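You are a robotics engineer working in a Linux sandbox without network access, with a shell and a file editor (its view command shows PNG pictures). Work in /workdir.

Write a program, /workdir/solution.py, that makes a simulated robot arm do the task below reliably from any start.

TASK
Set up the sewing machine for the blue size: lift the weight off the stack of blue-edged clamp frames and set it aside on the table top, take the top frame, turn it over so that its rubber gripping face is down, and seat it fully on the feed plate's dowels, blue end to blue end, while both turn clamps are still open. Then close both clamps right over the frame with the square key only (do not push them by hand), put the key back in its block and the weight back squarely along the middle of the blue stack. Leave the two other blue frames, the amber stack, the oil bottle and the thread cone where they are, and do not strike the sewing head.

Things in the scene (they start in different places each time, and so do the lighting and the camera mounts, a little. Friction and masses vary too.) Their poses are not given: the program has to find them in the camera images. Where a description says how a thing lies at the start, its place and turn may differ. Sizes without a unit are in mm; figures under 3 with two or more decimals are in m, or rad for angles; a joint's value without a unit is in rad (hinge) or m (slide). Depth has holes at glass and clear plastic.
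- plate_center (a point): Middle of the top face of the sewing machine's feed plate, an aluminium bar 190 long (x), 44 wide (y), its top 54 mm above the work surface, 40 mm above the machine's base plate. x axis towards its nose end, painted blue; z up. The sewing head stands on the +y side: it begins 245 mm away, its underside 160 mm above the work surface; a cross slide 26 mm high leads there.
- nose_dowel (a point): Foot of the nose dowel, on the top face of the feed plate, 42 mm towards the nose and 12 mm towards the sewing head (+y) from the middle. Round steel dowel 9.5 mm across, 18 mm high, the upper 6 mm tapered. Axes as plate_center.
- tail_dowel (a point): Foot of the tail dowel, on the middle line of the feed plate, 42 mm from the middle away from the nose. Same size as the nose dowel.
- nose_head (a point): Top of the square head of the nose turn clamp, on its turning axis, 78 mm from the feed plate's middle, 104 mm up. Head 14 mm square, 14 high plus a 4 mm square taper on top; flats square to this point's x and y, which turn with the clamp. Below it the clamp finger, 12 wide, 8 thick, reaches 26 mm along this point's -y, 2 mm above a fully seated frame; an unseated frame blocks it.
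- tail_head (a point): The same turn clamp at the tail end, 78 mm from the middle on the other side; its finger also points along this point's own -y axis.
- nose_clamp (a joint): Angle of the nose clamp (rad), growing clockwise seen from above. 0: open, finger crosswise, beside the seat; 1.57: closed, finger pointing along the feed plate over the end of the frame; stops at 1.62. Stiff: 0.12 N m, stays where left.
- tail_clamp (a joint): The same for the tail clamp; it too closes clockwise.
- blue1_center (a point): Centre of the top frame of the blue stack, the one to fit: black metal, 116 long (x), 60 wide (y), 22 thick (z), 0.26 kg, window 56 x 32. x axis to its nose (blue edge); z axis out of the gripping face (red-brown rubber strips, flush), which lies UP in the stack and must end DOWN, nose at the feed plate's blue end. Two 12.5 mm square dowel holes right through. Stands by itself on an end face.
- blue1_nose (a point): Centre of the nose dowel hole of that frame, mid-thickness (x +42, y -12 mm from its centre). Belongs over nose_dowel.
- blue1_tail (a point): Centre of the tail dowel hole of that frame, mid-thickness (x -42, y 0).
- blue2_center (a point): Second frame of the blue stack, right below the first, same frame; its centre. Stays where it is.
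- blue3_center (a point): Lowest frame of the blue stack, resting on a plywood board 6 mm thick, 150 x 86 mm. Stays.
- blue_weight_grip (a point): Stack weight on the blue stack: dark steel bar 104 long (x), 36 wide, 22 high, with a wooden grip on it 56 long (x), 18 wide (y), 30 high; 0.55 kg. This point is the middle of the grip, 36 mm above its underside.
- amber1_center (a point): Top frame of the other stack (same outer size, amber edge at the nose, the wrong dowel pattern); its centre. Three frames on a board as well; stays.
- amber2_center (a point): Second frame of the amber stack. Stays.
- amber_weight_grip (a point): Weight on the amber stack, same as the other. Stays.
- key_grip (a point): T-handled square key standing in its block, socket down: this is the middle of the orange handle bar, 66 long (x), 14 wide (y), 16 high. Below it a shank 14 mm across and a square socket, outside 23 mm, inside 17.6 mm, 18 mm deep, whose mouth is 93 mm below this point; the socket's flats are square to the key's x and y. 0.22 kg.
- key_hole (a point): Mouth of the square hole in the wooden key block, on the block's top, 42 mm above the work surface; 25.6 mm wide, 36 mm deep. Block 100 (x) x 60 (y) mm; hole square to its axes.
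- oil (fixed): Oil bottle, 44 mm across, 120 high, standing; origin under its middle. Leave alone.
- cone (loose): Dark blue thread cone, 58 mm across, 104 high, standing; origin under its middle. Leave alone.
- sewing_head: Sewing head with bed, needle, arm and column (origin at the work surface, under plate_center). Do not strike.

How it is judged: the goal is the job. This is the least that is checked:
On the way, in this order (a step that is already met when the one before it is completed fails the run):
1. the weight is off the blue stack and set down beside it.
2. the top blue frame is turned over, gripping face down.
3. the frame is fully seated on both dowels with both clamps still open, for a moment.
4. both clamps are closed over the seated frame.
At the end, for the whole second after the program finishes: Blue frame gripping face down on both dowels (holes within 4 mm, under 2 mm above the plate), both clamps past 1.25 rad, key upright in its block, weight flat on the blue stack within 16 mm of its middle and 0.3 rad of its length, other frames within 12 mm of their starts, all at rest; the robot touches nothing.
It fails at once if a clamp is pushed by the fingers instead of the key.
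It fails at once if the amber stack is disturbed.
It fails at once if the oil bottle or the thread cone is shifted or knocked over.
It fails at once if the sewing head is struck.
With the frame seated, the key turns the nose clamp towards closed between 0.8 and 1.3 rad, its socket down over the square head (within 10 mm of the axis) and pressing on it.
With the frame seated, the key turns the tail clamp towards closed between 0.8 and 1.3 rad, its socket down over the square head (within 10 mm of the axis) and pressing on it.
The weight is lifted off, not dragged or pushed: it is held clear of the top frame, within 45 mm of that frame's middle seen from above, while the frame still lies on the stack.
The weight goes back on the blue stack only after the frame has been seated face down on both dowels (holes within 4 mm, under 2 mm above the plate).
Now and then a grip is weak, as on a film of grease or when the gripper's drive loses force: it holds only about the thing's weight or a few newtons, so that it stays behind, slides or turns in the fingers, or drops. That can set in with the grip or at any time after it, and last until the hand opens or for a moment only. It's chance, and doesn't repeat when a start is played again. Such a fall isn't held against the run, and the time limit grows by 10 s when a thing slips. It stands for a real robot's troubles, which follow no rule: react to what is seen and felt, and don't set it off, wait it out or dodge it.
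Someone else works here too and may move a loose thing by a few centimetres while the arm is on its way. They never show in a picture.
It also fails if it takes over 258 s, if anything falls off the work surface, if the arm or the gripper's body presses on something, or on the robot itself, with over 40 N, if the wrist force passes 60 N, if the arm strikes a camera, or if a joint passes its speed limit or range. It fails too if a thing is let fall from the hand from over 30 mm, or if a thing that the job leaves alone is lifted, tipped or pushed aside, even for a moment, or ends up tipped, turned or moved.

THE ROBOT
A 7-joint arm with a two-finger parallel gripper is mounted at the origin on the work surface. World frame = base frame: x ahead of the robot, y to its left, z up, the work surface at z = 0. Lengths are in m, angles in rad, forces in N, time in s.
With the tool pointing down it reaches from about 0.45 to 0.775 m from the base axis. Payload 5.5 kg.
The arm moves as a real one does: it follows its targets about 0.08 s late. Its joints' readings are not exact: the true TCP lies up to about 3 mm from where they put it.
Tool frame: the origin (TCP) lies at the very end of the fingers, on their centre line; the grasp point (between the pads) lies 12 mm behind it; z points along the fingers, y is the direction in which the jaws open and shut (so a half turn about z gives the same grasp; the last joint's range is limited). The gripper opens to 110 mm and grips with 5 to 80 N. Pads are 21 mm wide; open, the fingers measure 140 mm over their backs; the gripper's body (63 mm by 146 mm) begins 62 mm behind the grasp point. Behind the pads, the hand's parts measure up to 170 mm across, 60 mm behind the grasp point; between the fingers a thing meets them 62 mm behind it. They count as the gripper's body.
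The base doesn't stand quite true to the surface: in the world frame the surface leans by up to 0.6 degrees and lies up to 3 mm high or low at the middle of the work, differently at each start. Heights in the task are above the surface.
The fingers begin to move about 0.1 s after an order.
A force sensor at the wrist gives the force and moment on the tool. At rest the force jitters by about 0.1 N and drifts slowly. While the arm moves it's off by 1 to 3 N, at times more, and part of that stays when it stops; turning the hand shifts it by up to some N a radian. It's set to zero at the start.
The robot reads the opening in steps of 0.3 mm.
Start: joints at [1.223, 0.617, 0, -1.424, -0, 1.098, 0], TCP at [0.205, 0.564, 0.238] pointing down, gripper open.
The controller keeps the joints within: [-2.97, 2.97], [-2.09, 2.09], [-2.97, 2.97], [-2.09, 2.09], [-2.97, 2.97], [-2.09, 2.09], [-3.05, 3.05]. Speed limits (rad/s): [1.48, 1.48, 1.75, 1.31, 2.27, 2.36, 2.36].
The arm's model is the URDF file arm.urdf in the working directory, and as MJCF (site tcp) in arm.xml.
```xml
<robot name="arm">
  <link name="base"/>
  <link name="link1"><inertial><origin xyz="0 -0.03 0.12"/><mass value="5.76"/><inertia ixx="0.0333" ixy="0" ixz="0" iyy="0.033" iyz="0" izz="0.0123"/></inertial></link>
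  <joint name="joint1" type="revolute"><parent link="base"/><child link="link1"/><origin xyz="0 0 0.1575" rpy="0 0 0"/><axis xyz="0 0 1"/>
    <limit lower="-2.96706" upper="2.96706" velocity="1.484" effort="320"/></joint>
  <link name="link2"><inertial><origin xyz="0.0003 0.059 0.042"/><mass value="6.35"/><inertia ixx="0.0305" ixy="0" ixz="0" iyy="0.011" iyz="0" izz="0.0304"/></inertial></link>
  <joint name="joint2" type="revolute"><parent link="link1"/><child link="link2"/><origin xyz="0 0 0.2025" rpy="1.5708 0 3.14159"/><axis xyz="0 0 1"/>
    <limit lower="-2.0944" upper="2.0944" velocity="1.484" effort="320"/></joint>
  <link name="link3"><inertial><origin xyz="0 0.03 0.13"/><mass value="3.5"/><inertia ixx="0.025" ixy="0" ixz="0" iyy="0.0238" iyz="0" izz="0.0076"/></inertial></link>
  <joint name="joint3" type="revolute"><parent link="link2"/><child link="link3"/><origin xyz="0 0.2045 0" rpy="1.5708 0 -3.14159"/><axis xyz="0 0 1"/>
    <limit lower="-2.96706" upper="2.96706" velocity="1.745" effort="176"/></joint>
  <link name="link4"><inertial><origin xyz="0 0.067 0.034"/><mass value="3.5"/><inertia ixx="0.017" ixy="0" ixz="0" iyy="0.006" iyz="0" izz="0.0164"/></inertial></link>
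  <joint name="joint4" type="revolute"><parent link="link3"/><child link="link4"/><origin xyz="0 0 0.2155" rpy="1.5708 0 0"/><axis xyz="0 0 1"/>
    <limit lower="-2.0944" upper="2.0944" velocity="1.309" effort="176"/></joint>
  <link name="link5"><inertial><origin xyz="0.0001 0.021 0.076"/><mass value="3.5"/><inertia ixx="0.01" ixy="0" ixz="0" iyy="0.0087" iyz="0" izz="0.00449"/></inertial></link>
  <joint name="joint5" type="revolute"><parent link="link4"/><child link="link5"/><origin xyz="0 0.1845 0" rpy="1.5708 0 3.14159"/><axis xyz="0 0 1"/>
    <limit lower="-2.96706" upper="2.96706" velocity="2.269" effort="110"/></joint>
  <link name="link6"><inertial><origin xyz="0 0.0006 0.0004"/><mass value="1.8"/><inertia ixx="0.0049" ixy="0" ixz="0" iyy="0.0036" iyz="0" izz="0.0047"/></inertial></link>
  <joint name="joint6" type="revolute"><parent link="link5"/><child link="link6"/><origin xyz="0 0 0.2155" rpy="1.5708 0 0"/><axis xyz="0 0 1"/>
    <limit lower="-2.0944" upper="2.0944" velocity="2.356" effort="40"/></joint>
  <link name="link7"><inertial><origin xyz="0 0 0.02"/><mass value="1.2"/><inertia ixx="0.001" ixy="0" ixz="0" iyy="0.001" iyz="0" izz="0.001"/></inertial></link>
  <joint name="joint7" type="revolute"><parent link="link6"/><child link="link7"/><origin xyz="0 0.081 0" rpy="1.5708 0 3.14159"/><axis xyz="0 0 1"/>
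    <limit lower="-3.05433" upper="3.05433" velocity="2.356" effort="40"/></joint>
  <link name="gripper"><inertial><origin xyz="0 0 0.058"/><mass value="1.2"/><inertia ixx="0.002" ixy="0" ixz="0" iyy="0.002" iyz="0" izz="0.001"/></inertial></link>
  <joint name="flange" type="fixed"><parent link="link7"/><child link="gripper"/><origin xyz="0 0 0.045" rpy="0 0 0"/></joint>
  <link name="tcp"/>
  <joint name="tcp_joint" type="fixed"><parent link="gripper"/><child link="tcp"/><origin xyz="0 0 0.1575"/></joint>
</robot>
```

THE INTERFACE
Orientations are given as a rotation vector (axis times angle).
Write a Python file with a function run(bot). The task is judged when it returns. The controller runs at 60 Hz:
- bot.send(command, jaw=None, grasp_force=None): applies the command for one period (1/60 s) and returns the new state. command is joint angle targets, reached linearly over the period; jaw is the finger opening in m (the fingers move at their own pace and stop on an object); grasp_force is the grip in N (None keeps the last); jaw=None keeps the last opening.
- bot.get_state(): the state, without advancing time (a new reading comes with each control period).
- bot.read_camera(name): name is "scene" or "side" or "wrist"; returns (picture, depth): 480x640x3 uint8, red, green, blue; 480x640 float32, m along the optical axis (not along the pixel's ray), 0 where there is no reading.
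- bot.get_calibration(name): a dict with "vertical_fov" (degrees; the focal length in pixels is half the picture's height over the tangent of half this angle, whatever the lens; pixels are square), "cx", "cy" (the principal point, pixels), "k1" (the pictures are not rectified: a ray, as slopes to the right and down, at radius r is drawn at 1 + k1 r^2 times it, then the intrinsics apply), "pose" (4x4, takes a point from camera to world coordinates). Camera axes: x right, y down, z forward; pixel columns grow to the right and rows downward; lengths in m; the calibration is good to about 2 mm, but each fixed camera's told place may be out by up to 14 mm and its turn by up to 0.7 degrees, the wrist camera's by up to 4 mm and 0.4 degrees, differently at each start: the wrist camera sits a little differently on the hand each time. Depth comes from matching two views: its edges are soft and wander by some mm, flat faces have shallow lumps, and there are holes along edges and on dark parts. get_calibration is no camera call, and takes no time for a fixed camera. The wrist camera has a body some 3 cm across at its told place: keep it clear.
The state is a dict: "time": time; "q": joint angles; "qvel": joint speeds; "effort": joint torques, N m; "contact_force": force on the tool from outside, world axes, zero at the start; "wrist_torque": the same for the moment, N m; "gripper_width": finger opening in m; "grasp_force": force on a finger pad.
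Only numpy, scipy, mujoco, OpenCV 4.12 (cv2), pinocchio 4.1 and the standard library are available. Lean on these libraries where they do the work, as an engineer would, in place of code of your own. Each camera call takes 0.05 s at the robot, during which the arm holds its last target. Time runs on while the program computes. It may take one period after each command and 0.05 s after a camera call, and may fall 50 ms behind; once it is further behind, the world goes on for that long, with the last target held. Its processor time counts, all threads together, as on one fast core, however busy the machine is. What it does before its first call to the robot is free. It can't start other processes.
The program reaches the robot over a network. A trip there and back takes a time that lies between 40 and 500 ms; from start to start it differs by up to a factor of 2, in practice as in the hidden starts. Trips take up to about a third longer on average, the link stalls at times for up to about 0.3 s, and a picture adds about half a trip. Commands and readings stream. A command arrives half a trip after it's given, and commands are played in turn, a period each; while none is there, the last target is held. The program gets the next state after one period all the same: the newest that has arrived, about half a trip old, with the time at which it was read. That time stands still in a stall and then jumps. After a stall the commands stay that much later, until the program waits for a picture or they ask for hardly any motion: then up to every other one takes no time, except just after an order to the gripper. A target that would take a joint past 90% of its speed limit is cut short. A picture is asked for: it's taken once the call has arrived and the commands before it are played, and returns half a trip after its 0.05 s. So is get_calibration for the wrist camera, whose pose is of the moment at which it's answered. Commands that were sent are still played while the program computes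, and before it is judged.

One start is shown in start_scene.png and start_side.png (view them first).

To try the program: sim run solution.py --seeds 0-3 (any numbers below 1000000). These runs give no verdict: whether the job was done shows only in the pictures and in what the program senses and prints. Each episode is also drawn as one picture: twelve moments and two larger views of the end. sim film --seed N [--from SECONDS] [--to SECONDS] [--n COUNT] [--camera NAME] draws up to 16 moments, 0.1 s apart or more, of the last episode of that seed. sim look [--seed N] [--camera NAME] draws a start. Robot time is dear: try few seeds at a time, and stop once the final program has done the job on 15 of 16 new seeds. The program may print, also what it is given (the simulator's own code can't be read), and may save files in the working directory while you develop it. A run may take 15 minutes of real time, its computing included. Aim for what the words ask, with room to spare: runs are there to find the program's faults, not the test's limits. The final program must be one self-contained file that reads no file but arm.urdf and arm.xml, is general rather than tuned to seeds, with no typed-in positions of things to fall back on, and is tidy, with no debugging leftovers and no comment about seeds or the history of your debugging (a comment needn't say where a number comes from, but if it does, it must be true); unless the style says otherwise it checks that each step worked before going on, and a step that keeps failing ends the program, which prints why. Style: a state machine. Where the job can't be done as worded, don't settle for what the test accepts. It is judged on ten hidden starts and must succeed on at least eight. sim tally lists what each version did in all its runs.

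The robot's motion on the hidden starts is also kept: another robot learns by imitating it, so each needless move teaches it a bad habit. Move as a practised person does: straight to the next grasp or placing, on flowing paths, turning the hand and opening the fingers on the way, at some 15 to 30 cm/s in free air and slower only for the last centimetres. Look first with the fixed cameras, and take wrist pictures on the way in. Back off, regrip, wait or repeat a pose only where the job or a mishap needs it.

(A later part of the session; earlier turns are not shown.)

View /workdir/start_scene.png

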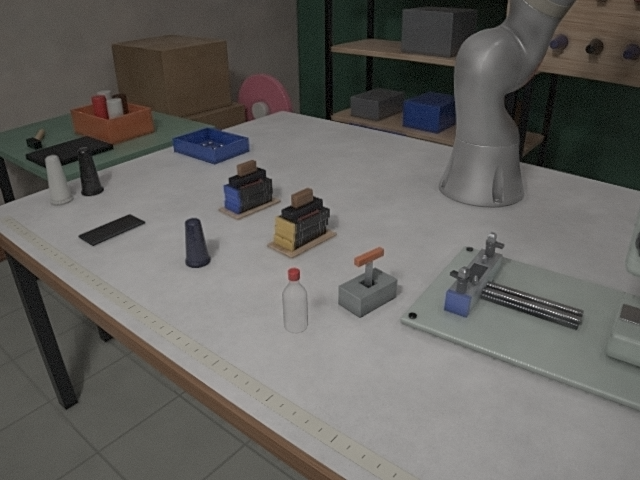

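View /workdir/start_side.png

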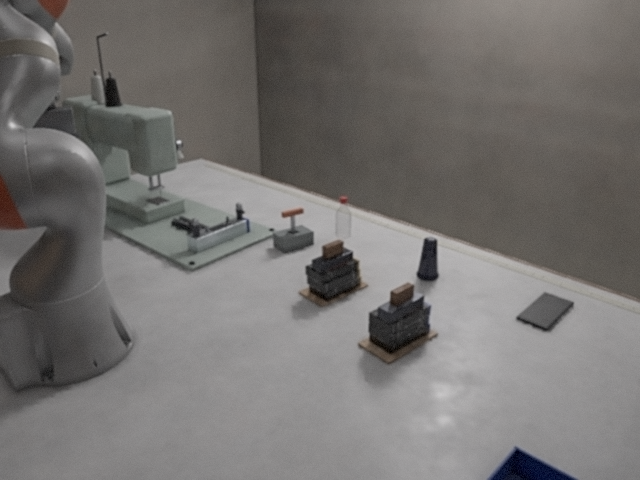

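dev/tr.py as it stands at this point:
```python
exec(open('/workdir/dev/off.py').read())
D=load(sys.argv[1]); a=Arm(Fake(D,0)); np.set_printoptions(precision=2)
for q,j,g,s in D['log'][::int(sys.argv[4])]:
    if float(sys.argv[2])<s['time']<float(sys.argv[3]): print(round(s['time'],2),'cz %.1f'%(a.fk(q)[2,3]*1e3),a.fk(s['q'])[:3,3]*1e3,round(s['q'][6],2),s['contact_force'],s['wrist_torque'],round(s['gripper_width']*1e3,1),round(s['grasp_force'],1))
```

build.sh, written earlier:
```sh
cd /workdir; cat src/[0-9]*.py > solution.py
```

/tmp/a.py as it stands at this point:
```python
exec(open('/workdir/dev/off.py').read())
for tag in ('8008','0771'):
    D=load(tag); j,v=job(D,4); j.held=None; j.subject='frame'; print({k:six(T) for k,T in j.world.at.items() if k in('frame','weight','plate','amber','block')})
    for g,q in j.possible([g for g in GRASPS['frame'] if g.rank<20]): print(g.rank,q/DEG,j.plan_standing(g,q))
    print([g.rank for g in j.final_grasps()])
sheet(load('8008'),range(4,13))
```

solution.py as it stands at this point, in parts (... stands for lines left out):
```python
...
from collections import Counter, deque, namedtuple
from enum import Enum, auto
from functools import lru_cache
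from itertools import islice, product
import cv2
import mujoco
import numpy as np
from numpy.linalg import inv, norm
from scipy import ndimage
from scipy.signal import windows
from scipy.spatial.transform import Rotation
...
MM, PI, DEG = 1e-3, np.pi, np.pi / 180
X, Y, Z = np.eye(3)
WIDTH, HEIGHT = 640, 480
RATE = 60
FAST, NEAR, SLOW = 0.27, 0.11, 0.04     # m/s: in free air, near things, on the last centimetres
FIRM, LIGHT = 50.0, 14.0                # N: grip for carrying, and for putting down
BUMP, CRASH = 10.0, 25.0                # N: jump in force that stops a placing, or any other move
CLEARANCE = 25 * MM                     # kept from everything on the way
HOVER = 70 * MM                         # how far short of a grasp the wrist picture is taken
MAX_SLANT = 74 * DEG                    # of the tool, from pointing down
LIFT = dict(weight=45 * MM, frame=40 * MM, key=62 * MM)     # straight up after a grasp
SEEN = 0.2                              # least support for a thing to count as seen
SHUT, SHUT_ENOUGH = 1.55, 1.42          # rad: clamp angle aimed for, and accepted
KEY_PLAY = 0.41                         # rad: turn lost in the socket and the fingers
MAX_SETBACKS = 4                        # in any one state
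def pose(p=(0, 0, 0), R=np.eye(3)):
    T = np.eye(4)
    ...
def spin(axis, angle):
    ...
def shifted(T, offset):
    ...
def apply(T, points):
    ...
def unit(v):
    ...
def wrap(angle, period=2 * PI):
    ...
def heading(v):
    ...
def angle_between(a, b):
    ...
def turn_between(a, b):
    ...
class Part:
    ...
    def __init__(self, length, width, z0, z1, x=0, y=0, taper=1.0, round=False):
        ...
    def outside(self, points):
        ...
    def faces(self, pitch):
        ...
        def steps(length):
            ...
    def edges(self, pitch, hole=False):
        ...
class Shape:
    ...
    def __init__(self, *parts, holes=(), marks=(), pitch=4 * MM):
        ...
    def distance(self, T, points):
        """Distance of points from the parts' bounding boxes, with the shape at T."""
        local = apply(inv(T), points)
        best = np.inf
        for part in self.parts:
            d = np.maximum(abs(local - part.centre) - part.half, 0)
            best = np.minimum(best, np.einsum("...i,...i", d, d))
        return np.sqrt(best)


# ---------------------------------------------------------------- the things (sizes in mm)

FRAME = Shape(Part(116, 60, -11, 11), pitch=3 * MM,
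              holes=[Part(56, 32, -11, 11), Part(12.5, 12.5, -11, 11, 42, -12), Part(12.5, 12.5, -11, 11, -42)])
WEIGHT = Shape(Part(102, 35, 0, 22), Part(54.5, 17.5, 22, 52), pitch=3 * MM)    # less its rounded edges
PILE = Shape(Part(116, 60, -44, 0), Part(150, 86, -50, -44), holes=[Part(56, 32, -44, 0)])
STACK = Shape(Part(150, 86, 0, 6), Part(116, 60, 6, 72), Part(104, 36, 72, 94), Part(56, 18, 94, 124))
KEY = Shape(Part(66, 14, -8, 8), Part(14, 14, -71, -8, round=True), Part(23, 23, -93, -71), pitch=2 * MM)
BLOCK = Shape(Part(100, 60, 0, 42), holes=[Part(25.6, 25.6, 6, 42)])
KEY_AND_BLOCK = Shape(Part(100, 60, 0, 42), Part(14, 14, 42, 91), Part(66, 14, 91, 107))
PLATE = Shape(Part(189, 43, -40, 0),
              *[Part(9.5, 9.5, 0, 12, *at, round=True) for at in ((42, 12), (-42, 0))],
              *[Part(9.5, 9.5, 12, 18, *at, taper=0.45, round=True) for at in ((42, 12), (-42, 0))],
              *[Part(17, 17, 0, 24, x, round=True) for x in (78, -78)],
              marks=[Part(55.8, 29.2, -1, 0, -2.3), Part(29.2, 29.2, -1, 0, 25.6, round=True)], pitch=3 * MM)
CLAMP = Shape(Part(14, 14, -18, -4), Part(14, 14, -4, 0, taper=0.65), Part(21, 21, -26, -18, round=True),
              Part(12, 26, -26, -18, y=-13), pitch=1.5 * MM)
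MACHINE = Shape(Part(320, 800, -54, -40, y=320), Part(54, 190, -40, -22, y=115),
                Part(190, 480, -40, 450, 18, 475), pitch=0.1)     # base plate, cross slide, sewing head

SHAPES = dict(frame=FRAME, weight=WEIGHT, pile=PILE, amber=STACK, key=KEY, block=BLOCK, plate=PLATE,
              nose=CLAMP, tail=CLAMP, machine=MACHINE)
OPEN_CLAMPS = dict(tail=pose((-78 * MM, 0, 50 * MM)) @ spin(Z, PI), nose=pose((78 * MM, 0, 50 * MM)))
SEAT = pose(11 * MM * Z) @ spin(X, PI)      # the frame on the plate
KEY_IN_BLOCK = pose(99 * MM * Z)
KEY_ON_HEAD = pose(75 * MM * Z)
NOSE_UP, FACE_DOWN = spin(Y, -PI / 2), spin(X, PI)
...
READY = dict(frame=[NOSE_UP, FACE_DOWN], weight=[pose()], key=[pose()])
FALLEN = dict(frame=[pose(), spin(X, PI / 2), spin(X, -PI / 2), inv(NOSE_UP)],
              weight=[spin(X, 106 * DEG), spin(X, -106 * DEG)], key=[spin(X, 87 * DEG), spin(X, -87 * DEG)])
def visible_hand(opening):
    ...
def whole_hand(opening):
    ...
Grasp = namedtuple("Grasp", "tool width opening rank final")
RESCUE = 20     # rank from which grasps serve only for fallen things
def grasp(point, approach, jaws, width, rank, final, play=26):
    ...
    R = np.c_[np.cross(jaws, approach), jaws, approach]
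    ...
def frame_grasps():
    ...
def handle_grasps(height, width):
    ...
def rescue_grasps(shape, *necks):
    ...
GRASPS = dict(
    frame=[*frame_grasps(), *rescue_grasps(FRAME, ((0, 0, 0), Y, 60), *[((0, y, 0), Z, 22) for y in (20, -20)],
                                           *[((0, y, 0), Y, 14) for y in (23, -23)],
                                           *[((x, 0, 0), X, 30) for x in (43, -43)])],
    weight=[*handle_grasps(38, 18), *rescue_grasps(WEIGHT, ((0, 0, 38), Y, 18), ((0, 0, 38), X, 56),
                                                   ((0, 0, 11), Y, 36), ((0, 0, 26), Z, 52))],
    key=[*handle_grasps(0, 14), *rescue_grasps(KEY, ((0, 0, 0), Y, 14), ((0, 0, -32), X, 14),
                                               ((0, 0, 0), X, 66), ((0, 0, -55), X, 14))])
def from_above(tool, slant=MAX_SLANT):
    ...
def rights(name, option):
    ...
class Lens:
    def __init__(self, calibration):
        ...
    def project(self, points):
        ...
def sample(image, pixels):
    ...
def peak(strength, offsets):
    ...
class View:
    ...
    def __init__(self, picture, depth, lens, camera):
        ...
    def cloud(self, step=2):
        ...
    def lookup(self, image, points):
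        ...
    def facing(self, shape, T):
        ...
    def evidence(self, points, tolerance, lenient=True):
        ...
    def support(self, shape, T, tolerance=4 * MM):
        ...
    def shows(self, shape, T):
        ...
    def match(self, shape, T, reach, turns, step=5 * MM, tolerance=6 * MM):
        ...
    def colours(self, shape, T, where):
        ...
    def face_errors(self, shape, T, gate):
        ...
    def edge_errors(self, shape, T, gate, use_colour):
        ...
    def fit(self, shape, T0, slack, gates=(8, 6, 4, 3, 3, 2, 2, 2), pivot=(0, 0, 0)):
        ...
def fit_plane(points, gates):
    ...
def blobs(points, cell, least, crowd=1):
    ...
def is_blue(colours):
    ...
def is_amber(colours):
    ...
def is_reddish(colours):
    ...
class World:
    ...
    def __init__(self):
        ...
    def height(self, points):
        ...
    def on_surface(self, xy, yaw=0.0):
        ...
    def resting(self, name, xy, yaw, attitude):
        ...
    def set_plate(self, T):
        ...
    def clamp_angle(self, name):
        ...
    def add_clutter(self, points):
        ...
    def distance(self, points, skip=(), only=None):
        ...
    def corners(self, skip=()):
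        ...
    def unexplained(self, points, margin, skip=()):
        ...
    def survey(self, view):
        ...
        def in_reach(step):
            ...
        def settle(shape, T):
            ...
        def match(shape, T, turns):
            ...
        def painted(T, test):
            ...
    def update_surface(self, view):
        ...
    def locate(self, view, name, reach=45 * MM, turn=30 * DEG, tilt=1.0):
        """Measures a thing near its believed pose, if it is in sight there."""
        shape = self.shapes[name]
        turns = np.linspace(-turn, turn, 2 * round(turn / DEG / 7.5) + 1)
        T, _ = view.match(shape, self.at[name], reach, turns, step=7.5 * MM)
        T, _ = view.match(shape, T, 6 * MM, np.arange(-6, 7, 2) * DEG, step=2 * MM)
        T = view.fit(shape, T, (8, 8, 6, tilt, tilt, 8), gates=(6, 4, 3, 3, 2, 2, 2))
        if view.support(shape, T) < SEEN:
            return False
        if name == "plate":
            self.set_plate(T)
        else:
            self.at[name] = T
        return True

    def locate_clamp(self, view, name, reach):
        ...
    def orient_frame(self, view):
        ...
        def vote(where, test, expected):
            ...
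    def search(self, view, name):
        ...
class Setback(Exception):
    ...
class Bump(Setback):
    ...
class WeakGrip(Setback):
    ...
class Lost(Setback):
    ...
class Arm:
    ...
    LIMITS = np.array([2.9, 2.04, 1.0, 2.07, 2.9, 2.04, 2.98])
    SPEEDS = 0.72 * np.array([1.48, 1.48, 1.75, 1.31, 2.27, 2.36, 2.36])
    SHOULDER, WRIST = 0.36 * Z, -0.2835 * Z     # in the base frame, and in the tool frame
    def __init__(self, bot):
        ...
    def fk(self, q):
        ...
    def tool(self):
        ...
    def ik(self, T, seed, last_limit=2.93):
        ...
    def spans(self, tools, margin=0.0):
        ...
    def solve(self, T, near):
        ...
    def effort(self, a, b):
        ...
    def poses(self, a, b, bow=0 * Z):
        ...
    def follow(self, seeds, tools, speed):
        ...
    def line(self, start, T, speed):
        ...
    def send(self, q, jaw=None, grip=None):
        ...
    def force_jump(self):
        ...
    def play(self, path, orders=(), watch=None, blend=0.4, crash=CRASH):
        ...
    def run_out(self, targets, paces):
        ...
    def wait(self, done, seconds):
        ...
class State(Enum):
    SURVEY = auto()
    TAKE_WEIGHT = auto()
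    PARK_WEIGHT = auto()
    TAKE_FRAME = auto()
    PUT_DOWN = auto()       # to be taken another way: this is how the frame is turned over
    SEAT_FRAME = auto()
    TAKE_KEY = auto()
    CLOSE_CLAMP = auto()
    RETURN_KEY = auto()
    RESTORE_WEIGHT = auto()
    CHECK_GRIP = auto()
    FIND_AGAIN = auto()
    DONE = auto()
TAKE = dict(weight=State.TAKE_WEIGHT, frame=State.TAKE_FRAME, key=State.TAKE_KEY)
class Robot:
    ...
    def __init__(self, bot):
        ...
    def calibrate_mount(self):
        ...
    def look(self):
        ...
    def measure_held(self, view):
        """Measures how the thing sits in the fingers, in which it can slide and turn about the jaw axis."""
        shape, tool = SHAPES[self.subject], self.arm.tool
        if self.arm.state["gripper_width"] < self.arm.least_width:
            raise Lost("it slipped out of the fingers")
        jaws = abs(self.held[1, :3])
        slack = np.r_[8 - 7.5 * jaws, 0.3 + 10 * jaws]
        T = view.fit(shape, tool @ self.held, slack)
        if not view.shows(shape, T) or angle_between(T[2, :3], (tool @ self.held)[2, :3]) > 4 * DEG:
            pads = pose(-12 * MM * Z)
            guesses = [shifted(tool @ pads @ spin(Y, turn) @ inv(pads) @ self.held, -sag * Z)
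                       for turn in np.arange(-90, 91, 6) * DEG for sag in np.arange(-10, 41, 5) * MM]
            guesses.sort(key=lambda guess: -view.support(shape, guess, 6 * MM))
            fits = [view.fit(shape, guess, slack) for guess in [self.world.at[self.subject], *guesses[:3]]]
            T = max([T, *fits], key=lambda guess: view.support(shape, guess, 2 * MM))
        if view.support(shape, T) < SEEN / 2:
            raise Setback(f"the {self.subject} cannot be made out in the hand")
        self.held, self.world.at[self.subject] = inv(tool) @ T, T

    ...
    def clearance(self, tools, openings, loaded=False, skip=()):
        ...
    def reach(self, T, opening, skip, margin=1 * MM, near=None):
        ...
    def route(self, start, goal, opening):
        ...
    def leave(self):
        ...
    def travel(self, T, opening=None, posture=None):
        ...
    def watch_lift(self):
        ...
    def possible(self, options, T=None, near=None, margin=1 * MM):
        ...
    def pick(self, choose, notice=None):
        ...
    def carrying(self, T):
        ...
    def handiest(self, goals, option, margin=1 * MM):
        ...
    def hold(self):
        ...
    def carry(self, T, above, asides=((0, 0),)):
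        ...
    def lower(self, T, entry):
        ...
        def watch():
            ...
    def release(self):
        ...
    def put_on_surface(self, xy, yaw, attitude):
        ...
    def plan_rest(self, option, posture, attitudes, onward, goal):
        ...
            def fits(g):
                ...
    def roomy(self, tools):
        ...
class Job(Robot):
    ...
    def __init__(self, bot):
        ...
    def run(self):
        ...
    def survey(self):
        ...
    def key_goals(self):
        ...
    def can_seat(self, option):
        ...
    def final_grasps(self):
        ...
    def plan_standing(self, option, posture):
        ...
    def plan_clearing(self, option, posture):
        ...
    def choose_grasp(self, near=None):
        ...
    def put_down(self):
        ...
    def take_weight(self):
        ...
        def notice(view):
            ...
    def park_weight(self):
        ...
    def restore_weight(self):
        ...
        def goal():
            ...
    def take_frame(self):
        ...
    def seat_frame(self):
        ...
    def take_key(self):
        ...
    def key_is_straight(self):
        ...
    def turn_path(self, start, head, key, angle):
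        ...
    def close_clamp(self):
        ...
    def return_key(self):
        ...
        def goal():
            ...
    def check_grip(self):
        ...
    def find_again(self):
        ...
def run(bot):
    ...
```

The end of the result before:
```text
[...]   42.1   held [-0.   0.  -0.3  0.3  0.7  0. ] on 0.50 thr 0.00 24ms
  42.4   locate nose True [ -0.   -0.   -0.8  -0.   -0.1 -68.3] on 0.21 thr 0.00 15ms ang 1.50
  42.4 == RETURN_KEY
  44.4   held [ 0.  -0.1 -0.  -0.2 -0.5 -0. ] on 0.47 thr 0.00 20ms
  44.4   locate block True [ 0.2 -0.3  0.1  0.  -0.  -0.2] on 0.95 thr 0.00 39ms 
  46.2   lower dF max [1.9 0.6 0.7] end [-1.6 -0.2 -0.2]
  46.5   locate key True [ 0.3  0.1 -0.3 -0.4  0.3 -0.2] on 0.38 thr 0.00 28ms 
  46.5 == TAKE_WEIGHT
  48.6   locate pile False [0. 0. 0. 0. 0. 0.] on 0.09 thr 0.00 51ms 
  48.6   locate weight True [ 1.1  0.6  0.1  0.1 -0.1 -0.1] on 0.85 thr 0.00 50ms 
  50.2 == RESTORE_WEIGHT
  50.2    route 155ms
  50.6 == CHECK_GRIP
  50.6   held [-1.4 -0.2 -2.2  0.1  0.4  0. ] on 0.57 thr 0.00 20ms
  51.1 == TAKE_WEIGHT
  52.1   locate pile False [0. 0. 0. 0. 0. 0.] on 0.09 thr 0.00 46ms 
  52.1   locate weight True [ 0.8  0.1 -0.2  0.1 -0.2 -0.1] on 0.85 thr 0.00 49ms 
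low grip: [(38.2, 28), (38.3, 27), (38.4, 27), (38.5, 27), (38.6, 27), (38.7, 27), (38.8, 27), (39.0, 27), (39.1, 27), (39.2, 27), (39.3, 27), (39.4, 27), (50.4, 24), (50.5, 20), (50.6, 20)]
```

```bash
cd /workdir && grep -h "ang" data/r_*.txt | awk '{print $3,$NF}' | paste - - - - ; cat > /tmp/a.py <<'E'
exec(open('/workdir/dev/off.py').read())
D=load('8008')
ks=[k for k,p in enumerate(D['pics']) if any(n=='plate' for n,_ in p.get('fits',[]))]
print(ks)
sheet(D,ks+[ks[-1]+1],cols=2,k=1)
E
python3 /tmp/a.py
```

View /workdir/pics/m.png

```text
tail 0.32	tail 1.58	nose 0.12	nose 1.53
tail 0.30	tail 1.56	nose 0.04	nose 1.53
tail 0.03	tail 1.54	nose -0.04	nose 1.55
tail -0.09	tail 1.55	nose 0.27	nose 1.54
tail 0.15	tail 1.52	nose 0.07	nose 1.52
tail 0.09	tail 1.56	nose 0.31	nose 1.50
tail 0.08	tail 1.54	nose 0.25	nose 1.53
tail 0.07	tail 1.57	nose 0.08	nose 1.51
[9, 10]
```

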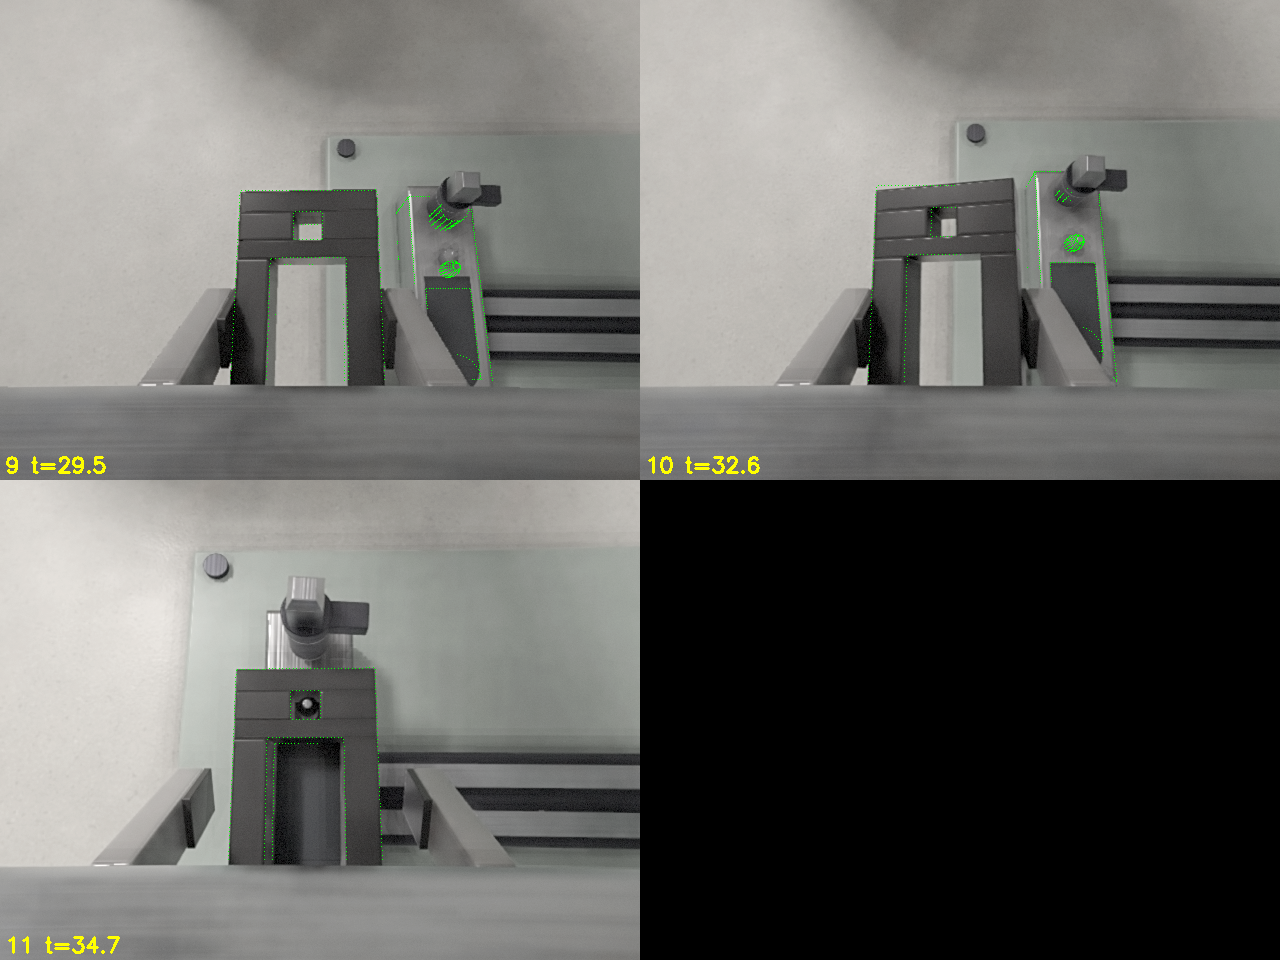

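```bash
cd /workdir && cat > /tmp/a.py <<'E'
exec(open('/workdir/dev/off.py').read())
POSTS=Shape(*PLATE.parts[1:],*[Part(w,w,z0,z1,x,round=True) for x in (78,-78) for w,z0,z1 in ((21,24,32),(15,32,48))],pitch=3*MM)
rng=np.random.default_rng(1)
tags=[f[7:11] for f in sorted(glob.glob('data/r_*.pkl'))]+['d3765','d5096','d6425','d7045','e6425']
for t in tags:
    D=load(t)
    for k,p in enumerate(D['pics']):
        f=[T for n,T in p.get('fits',[]) if n=='plate']
        if not f or p['im'] is None or p['held'] is None: continue
        j,v=job(D,k); ref=f[0]; res={0:[],1:[]}
        for i in range(14):
            T0=ref@pose(rng.uniform(-1,1,3)*[.02,.02,.004])@spin(Z,rng.uniform(-3,3)*DEG)
            T,_=v.match(PLATE,T0,35*MM,np.linspace(-6,6,3)*DEG,step=7.5*MM)
            T,_=v.match(PLATE,T,6*MM,np.arange(-6,7,2)*DEG,step=2*MM)
            T=v.fit(PLATE,T,(8,8,6,.3,.3,8),gates=(6,4,3,3,2,2,2)); res[0].append(six(inv(ref)@T))
            T,s=v.match(POSTS,T,18*MM,[0],step=1.5*MM,tolerance=3*MM)
            T=v.fit(PLATE,T,(8,8,6,.3,.3,8),gates=(3,3,2,2,2)); res[1].append(six(inv(ref)@T))
        print(t,k,*[f"| med {np.median(r,0)[[0,1,2,5]]} range {np.ptp(r,axis=0)[[0,1,2,5]]}" for r in res.values()],'%.2f'%s)
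E
python3 /tmp/a.py
```

```text
0771 9 | med [ 0. -0.  0. -0.] range [0. 0. 0. 0.] | med [ 0.  -0.   0.1 -0. ] range [0. 0. 0. 0.] 0.32
1020 7 | med [-0.  0.  0. -0.] range [0. 0. 0. 0.] | med [-0.  0.  0. -0.] range [0. 0. 0. 0.] 0.26
2683 9 | med [-0.  -0.1  0.1 -0. ] range [29.3  0.2  0.1  0.2] | med [-0.  -0.1  0.2 -0.1] range [10.1  0.1  0.   0.3] 0.29
4329 7 | med [-0.  -0.   0.1 -0.1] range [23.9  0.4  0.1  1.4] | med [-0.  -0.   0.1 -0. ] range [3.2 0.1 0.1 1.2] 0.28
4676 7 | med [ 0. -0.  0. -0.] range [0. 0. 0. 0.] | med [ 0.  -0.   0.1 -0. ] range [0. 0. 0. 0.] 0.29
5330 7 | med [ 0.  -0.   0.1 -0. ] range [0. 0. 0. 0.] | med [ 0.  -0.1  0.1 -0.1] range [0. 0. 0. 0.] 0.32
8008 9 | med [-8.   0.   0.   0.1] range [0. 0. 0. 0.] | med [-8.   0.   0.1  0. ] range [0. 0. 0. 0.] 0.29
8008 10 | med [ 0.  -0.   0.1 -0. ] range [12.5  0.   0.   0. ] | med [ 0.  -0.   0.1 -0. ] range [0. 0. 0. 0.] 0.26
8058 7 | med [ 0.  -0.   0.1 -0. ] range [0. 0. 0. 0.] | med [ 0.  -0.1  0.1 -0. ] range [0.  0.  0.  0.1] 0.31
d3765 7 | med [ 0. -0.  0. -0.] range [0. 0. 0. 0.] | med [ 0.  0.  0. -0.] range [0. 0. 0. 0.] 0.41
d6425 12 | med [-0.  0.  0. -0.] range [0. 0. 0. 0.] | med [-0.  0.  0. -0.] range [0. 0. 0. 0.] 0.26
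e6425 10 | med [-0.  -0.   0.1 -0. ] range [0. 0. 0. 0.] | med [-0.  -0.1  0.2 -0.1] range [0. 0. 0. 0.] 0.26
```

```bash
cd /workdir && sed -i 's/v.match(POSTS,T,18\*MM,\[0\],step=1.5\*MM,tolerance=3\*MM)/v.match(POSTS,T,40*MM,[0],step=2*MM,tolerance=4*MM)/; s/gates=(3,3,2,2,2)); res\[1\]/gates=(4,3,3,2,2,2)); res[1]/; s/range(14)/range(30)/' /tmp/a.py && python3 /tmp/a.py
```

```text
0771 9 | med [ 0.  -0.   0.1 -0. ] range [0. 0. 0. 0.] | med [ 0.  -0.   0.1 -0. ] range [0. 0. 0. 0.] 0.41
1020 7 | med [-0.  0.  0. -0.] range [17.3  0.1  0.1  0. ] | med [-0.  0.  0. -0.] range [0.1 0.  0.  0. ] 0.39
2683 9 | med [-0.  -0.1  0.1 -0. ] range [0. 0. 0. 0.] | med [-0.  -0.1  0.2 -0.1] range [0. 0. 0. 0.] 0.33
4329 7 | med [-0.  -0.   0.1 -0.1] range [24.3  0.4  0.1  1.4] | med [-0.  -0.   0.1 -0. ] range [0.  0.  0.1 0.1] 0.37
4676 7 | med [ 0. -0.  0. -0.] range [0. 0. 0. 0.] | med [ 0.  -0.   0.1 -0. ] range [0. 0. 0. 0.] 0.37
5330 7 | med [ 0.  -0.   0.1 -0. ] range [27.2  0.   0.1  0.1] | med [ 0.  -0.1  0.1 -0.1] range [0. 0. 0. 0.] 0.36
8008 9 | med [-8.   0.   0.   0.1] range [30.1  0.1  0.1  0.1] | med [-8.   0.   0.1  0. ] range [0. 0. 0. 0.] 0.39
8008 10 | med [ 0.  -0.   0.1 -0. ] range [26.2  0.1  0.   0.1] | med [ 0.  -0.   0.1 -0. ] range [0. 0. 0. 0.] 0.34
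8058 7 | med [ 0.  -0.   0.1 -0. ] range [27.9  0.4  0.2  0.6] | med [ 0.1 -0.   0.1 -0. ] range [0.  0.  0.  0.1] 0.42
d3765 7 | med [ 0. -0.  0. -0.] range [0. 0. 0. 0.] | med [ 0. -0.  0. -0.] range [0. 0. 0. 0.] 0.45
d6425 12 | med [-0.  0.  0. -0.] range [26.   0.1  0.1  0.2] | med [-0.  0.  0. -0.] range [0. 0. 0. 0.] 0.31
e6425 10 | med [-0.  -0.   0.1 -0. ] range [0. 0. 0. 0.] | med [-0.  -0.1  0.2 -0.1] range [0. 0. 0. 0.] 0.34
```

```bash
cd /workdir && cat > /tmp/a.py <<'E'
exec(open('/workdir/dev/off.py').read())
for t in ['8008','0771','4329']:
    D=load(t)
    print(t,[(p['subject'],round(p['state']['gripper_width']*1000,1)) for p in D['pics'] if p['held'] is not None])
D=load('8008'); j,v=job(D,10)
tool=j.arm.fk(D['pics'][10]['q']); jaws=abs(j.held[1,:3])
for sl in (np.r_[8 - 7.5 * jaws, 0.3 + 10 * jaws],np.r_[8,3,8,8,10,8]):
    T=v.fit(FRAME,tool@j.held,sl); print(six(inv(tool@j.held)@T),v.evidence(v.facing(FRAME,T)[0],.004))
E
python3 /tmp/a.py; python3 dev/tr.py 8008 30.5 34.5 0.15
```

```text
8008 [('weight', 17.8), ('frame', 59.7), ('frame', 59.7), ('frame', 60.0), ('frame', 62.0), ('key', 13.8), ('key', 14.1), ('key', 13.8), ('key', 14.1), ('key', 13.8), ('weight', 17.8)]
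0771 [('weight', 17.8), ('frame', 59.7), ('frame', 59.7), ('frame', 59.7), ('key', 14.1), ('key', 13.8), ('key', 14.1), ('key', 13.8), ('key', 14.1), ('key', 13.8), ('weight', 17.8)]
4329 [('weight', 17.8), ('frame', 59.7), ('frame', 59.7), ('key', 13.8), ('key', 13.8), ('key', 13.8), ('key', 14.1), ('key', 13.8), ('weight', 17.8)]
[-1.4  0.8 -1.4  0.1 -2.1 -0.1] (np.float64(0.29044117647058826), np.float64(0.0))
[-0.3 -0.  -6.7 13.2 -1.3 -0. ] (np.float64(0.6084558823529411), np.float64(0.0))
Traceback (most recent call last):
  File "/workdir/dev/tr.py", line 3, in <module>
    for q,j,g,s in D['log'][::int(sys.argv[4])]:
                              ~~~^^^^^^^^^^^^^
ValueError: invalid literal for int() with base 10: '0.15'
```

```bash
cd /workdir && python3 - <<'E'
exec(open('/workdir/dev/ed.py').read())
sub('20','CLAMP = Shape(','''POSTS = Shape(*PLATE.parts[1:], *[Part(width, width, z0, z1, x, round=True)     # what stands on the plate
                                  for x in (78, -78) for width, z0, z1 in ((21, 24, 32), (15, 32, 48))], pitch=3 * MM)
CLAMP = Shape(''')
sub('40','''        T = view.fit(shape, T, (8, 8, 6, tilt, tilt, 8), gates=(6, 4, 3, 3, 2, 2, 2))
''','''        slack = (8, 8, 6, tilt, tilt, 8)
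        T = view.fit(shape, T, slack, gates=(6, 4, 3, 3, 2, 2, 2))
        if name == "plate":     # with one end out of sight, only the posts tell its place lengthwise
            T, _ = view.match(POSTS, T, 40 * MM, [0], step=2 * MM, tolerance=4 * MM)
            T = view.fit(shape, T, slack, gates=(4, 3, 3, 2, 2, 2))
''')
sub('60','''        slack = np.r_[8 - 7.5 * jaws, 0.3 + 10 * jaws]
''','''        wedged = self.arm.state["gripper_width"] > self.grasp.width + 1 * MM
        slack = np.full(6, 8.0) if wedged else np.r_[8 - 7.5 * jaws, 0.3 + 10 * jaws]
''')
sub('60','''"""Measures how the thing sits in the fingers, in which it can slide and turn about the jaw axis."""''',
'''"""Measures how the thing sits in the fingers. Unless it is wedged, it can only slide between them
        and turn about the jaw axis."""''')
E
bash dev/build.sh; cat > /tmp/a.py <<'E'
exec(open('/workdir/dev/off.py').read())
for t in [f[7:11] for f in sorted(glob.glob('data/r_*.pkl'))]:
    D=load(t); j,v=job(D,3); j.subject='frame'; j.held=None
    t0=time.process_time(); g,q=j.choose_grasp(); dt=time.process_time()-t0
    print(t,'r %.2f'%norm(j.world.at['frame'][:2,3]),'rank',g.rank,np.degrees(q),None if j.rest is None else (j.rest[0]*1000,j.rest[2] is NOSE_UP),'%.0f ms'%(dt*1e3))
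D=load('e7045')
for k,p in enumerate(D['pics']): print(k,round(p['t'],1),p['subject'],p['held'] is not None,[n for n,_ in p.get('fits',[])])
E
python3 /tmp/a.py
```

```text
0771 r 0.65 rank 1 [-15.1  72.9  -8.8 -42.5   0.4  88.1 160.4] (array([496.3, -60.9]), True) 92 ms
1020 r 0.64 rank 8 [-35.6  68.4   0.  -50.1  -6.3  80.7 -16.3] (array([433.3, -76.4]), True) 171 ms
2683 r 0.58 rank 8 [-20.6  60.    0.  -67.9  -7.4  70.5 -18.4] (array([456.6, -56.1]), True) 113 ms
4329 r 0.64 rank 1 [-32.6  66.9   0.  -54.7 -16.6  78.3 145.4] (array([416.9, -51.2]), True) 126 ms
4676 r 0.65 rank 8 [-31.4  65.6   0.  -55.3 -14.8  74.2 -38.1] (array([ 384.5, -110.3]), True) 204 ms
5330 r 0.58 rank 8 [-19.1  59.9   0.  -69.   -6.5  70.1 -15.7] (array([419. , -29.3]), True) 114 ms
8008 r 0.65 rank 8 [-20.3  70.7   0.  -45.6  -2.4  83.3  -6.4] (array([ 434.9, -149.8]), True) 198 ms
8058 r 0.63 rank 8 [-30.   66.5   0.  -53.8  -7.2  78.  -17.8] (array([416.9, -51.2]), True) 198 ms
0 0.3 None False []
1 0.9 None False []
2 5.0 weight False ['frame', 'amber', 'weight']
3 8.3 weight True ['weight']
4 11.6 frame False ['frame']
5 15.8 frame True ['frame']
6 19.7 frame False ['frame']
7 24.2 frame True []
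8 25.2 frame False ['frame']
9 26.9 frame False ['pile', 'plate', 'amber', 'block', 'frame']
10 27.5 frame False ['frame']
11 28.0 frame False ['frame']
12 28.5 frame False ['frame']
13 28.9 frame False ['frame']
```

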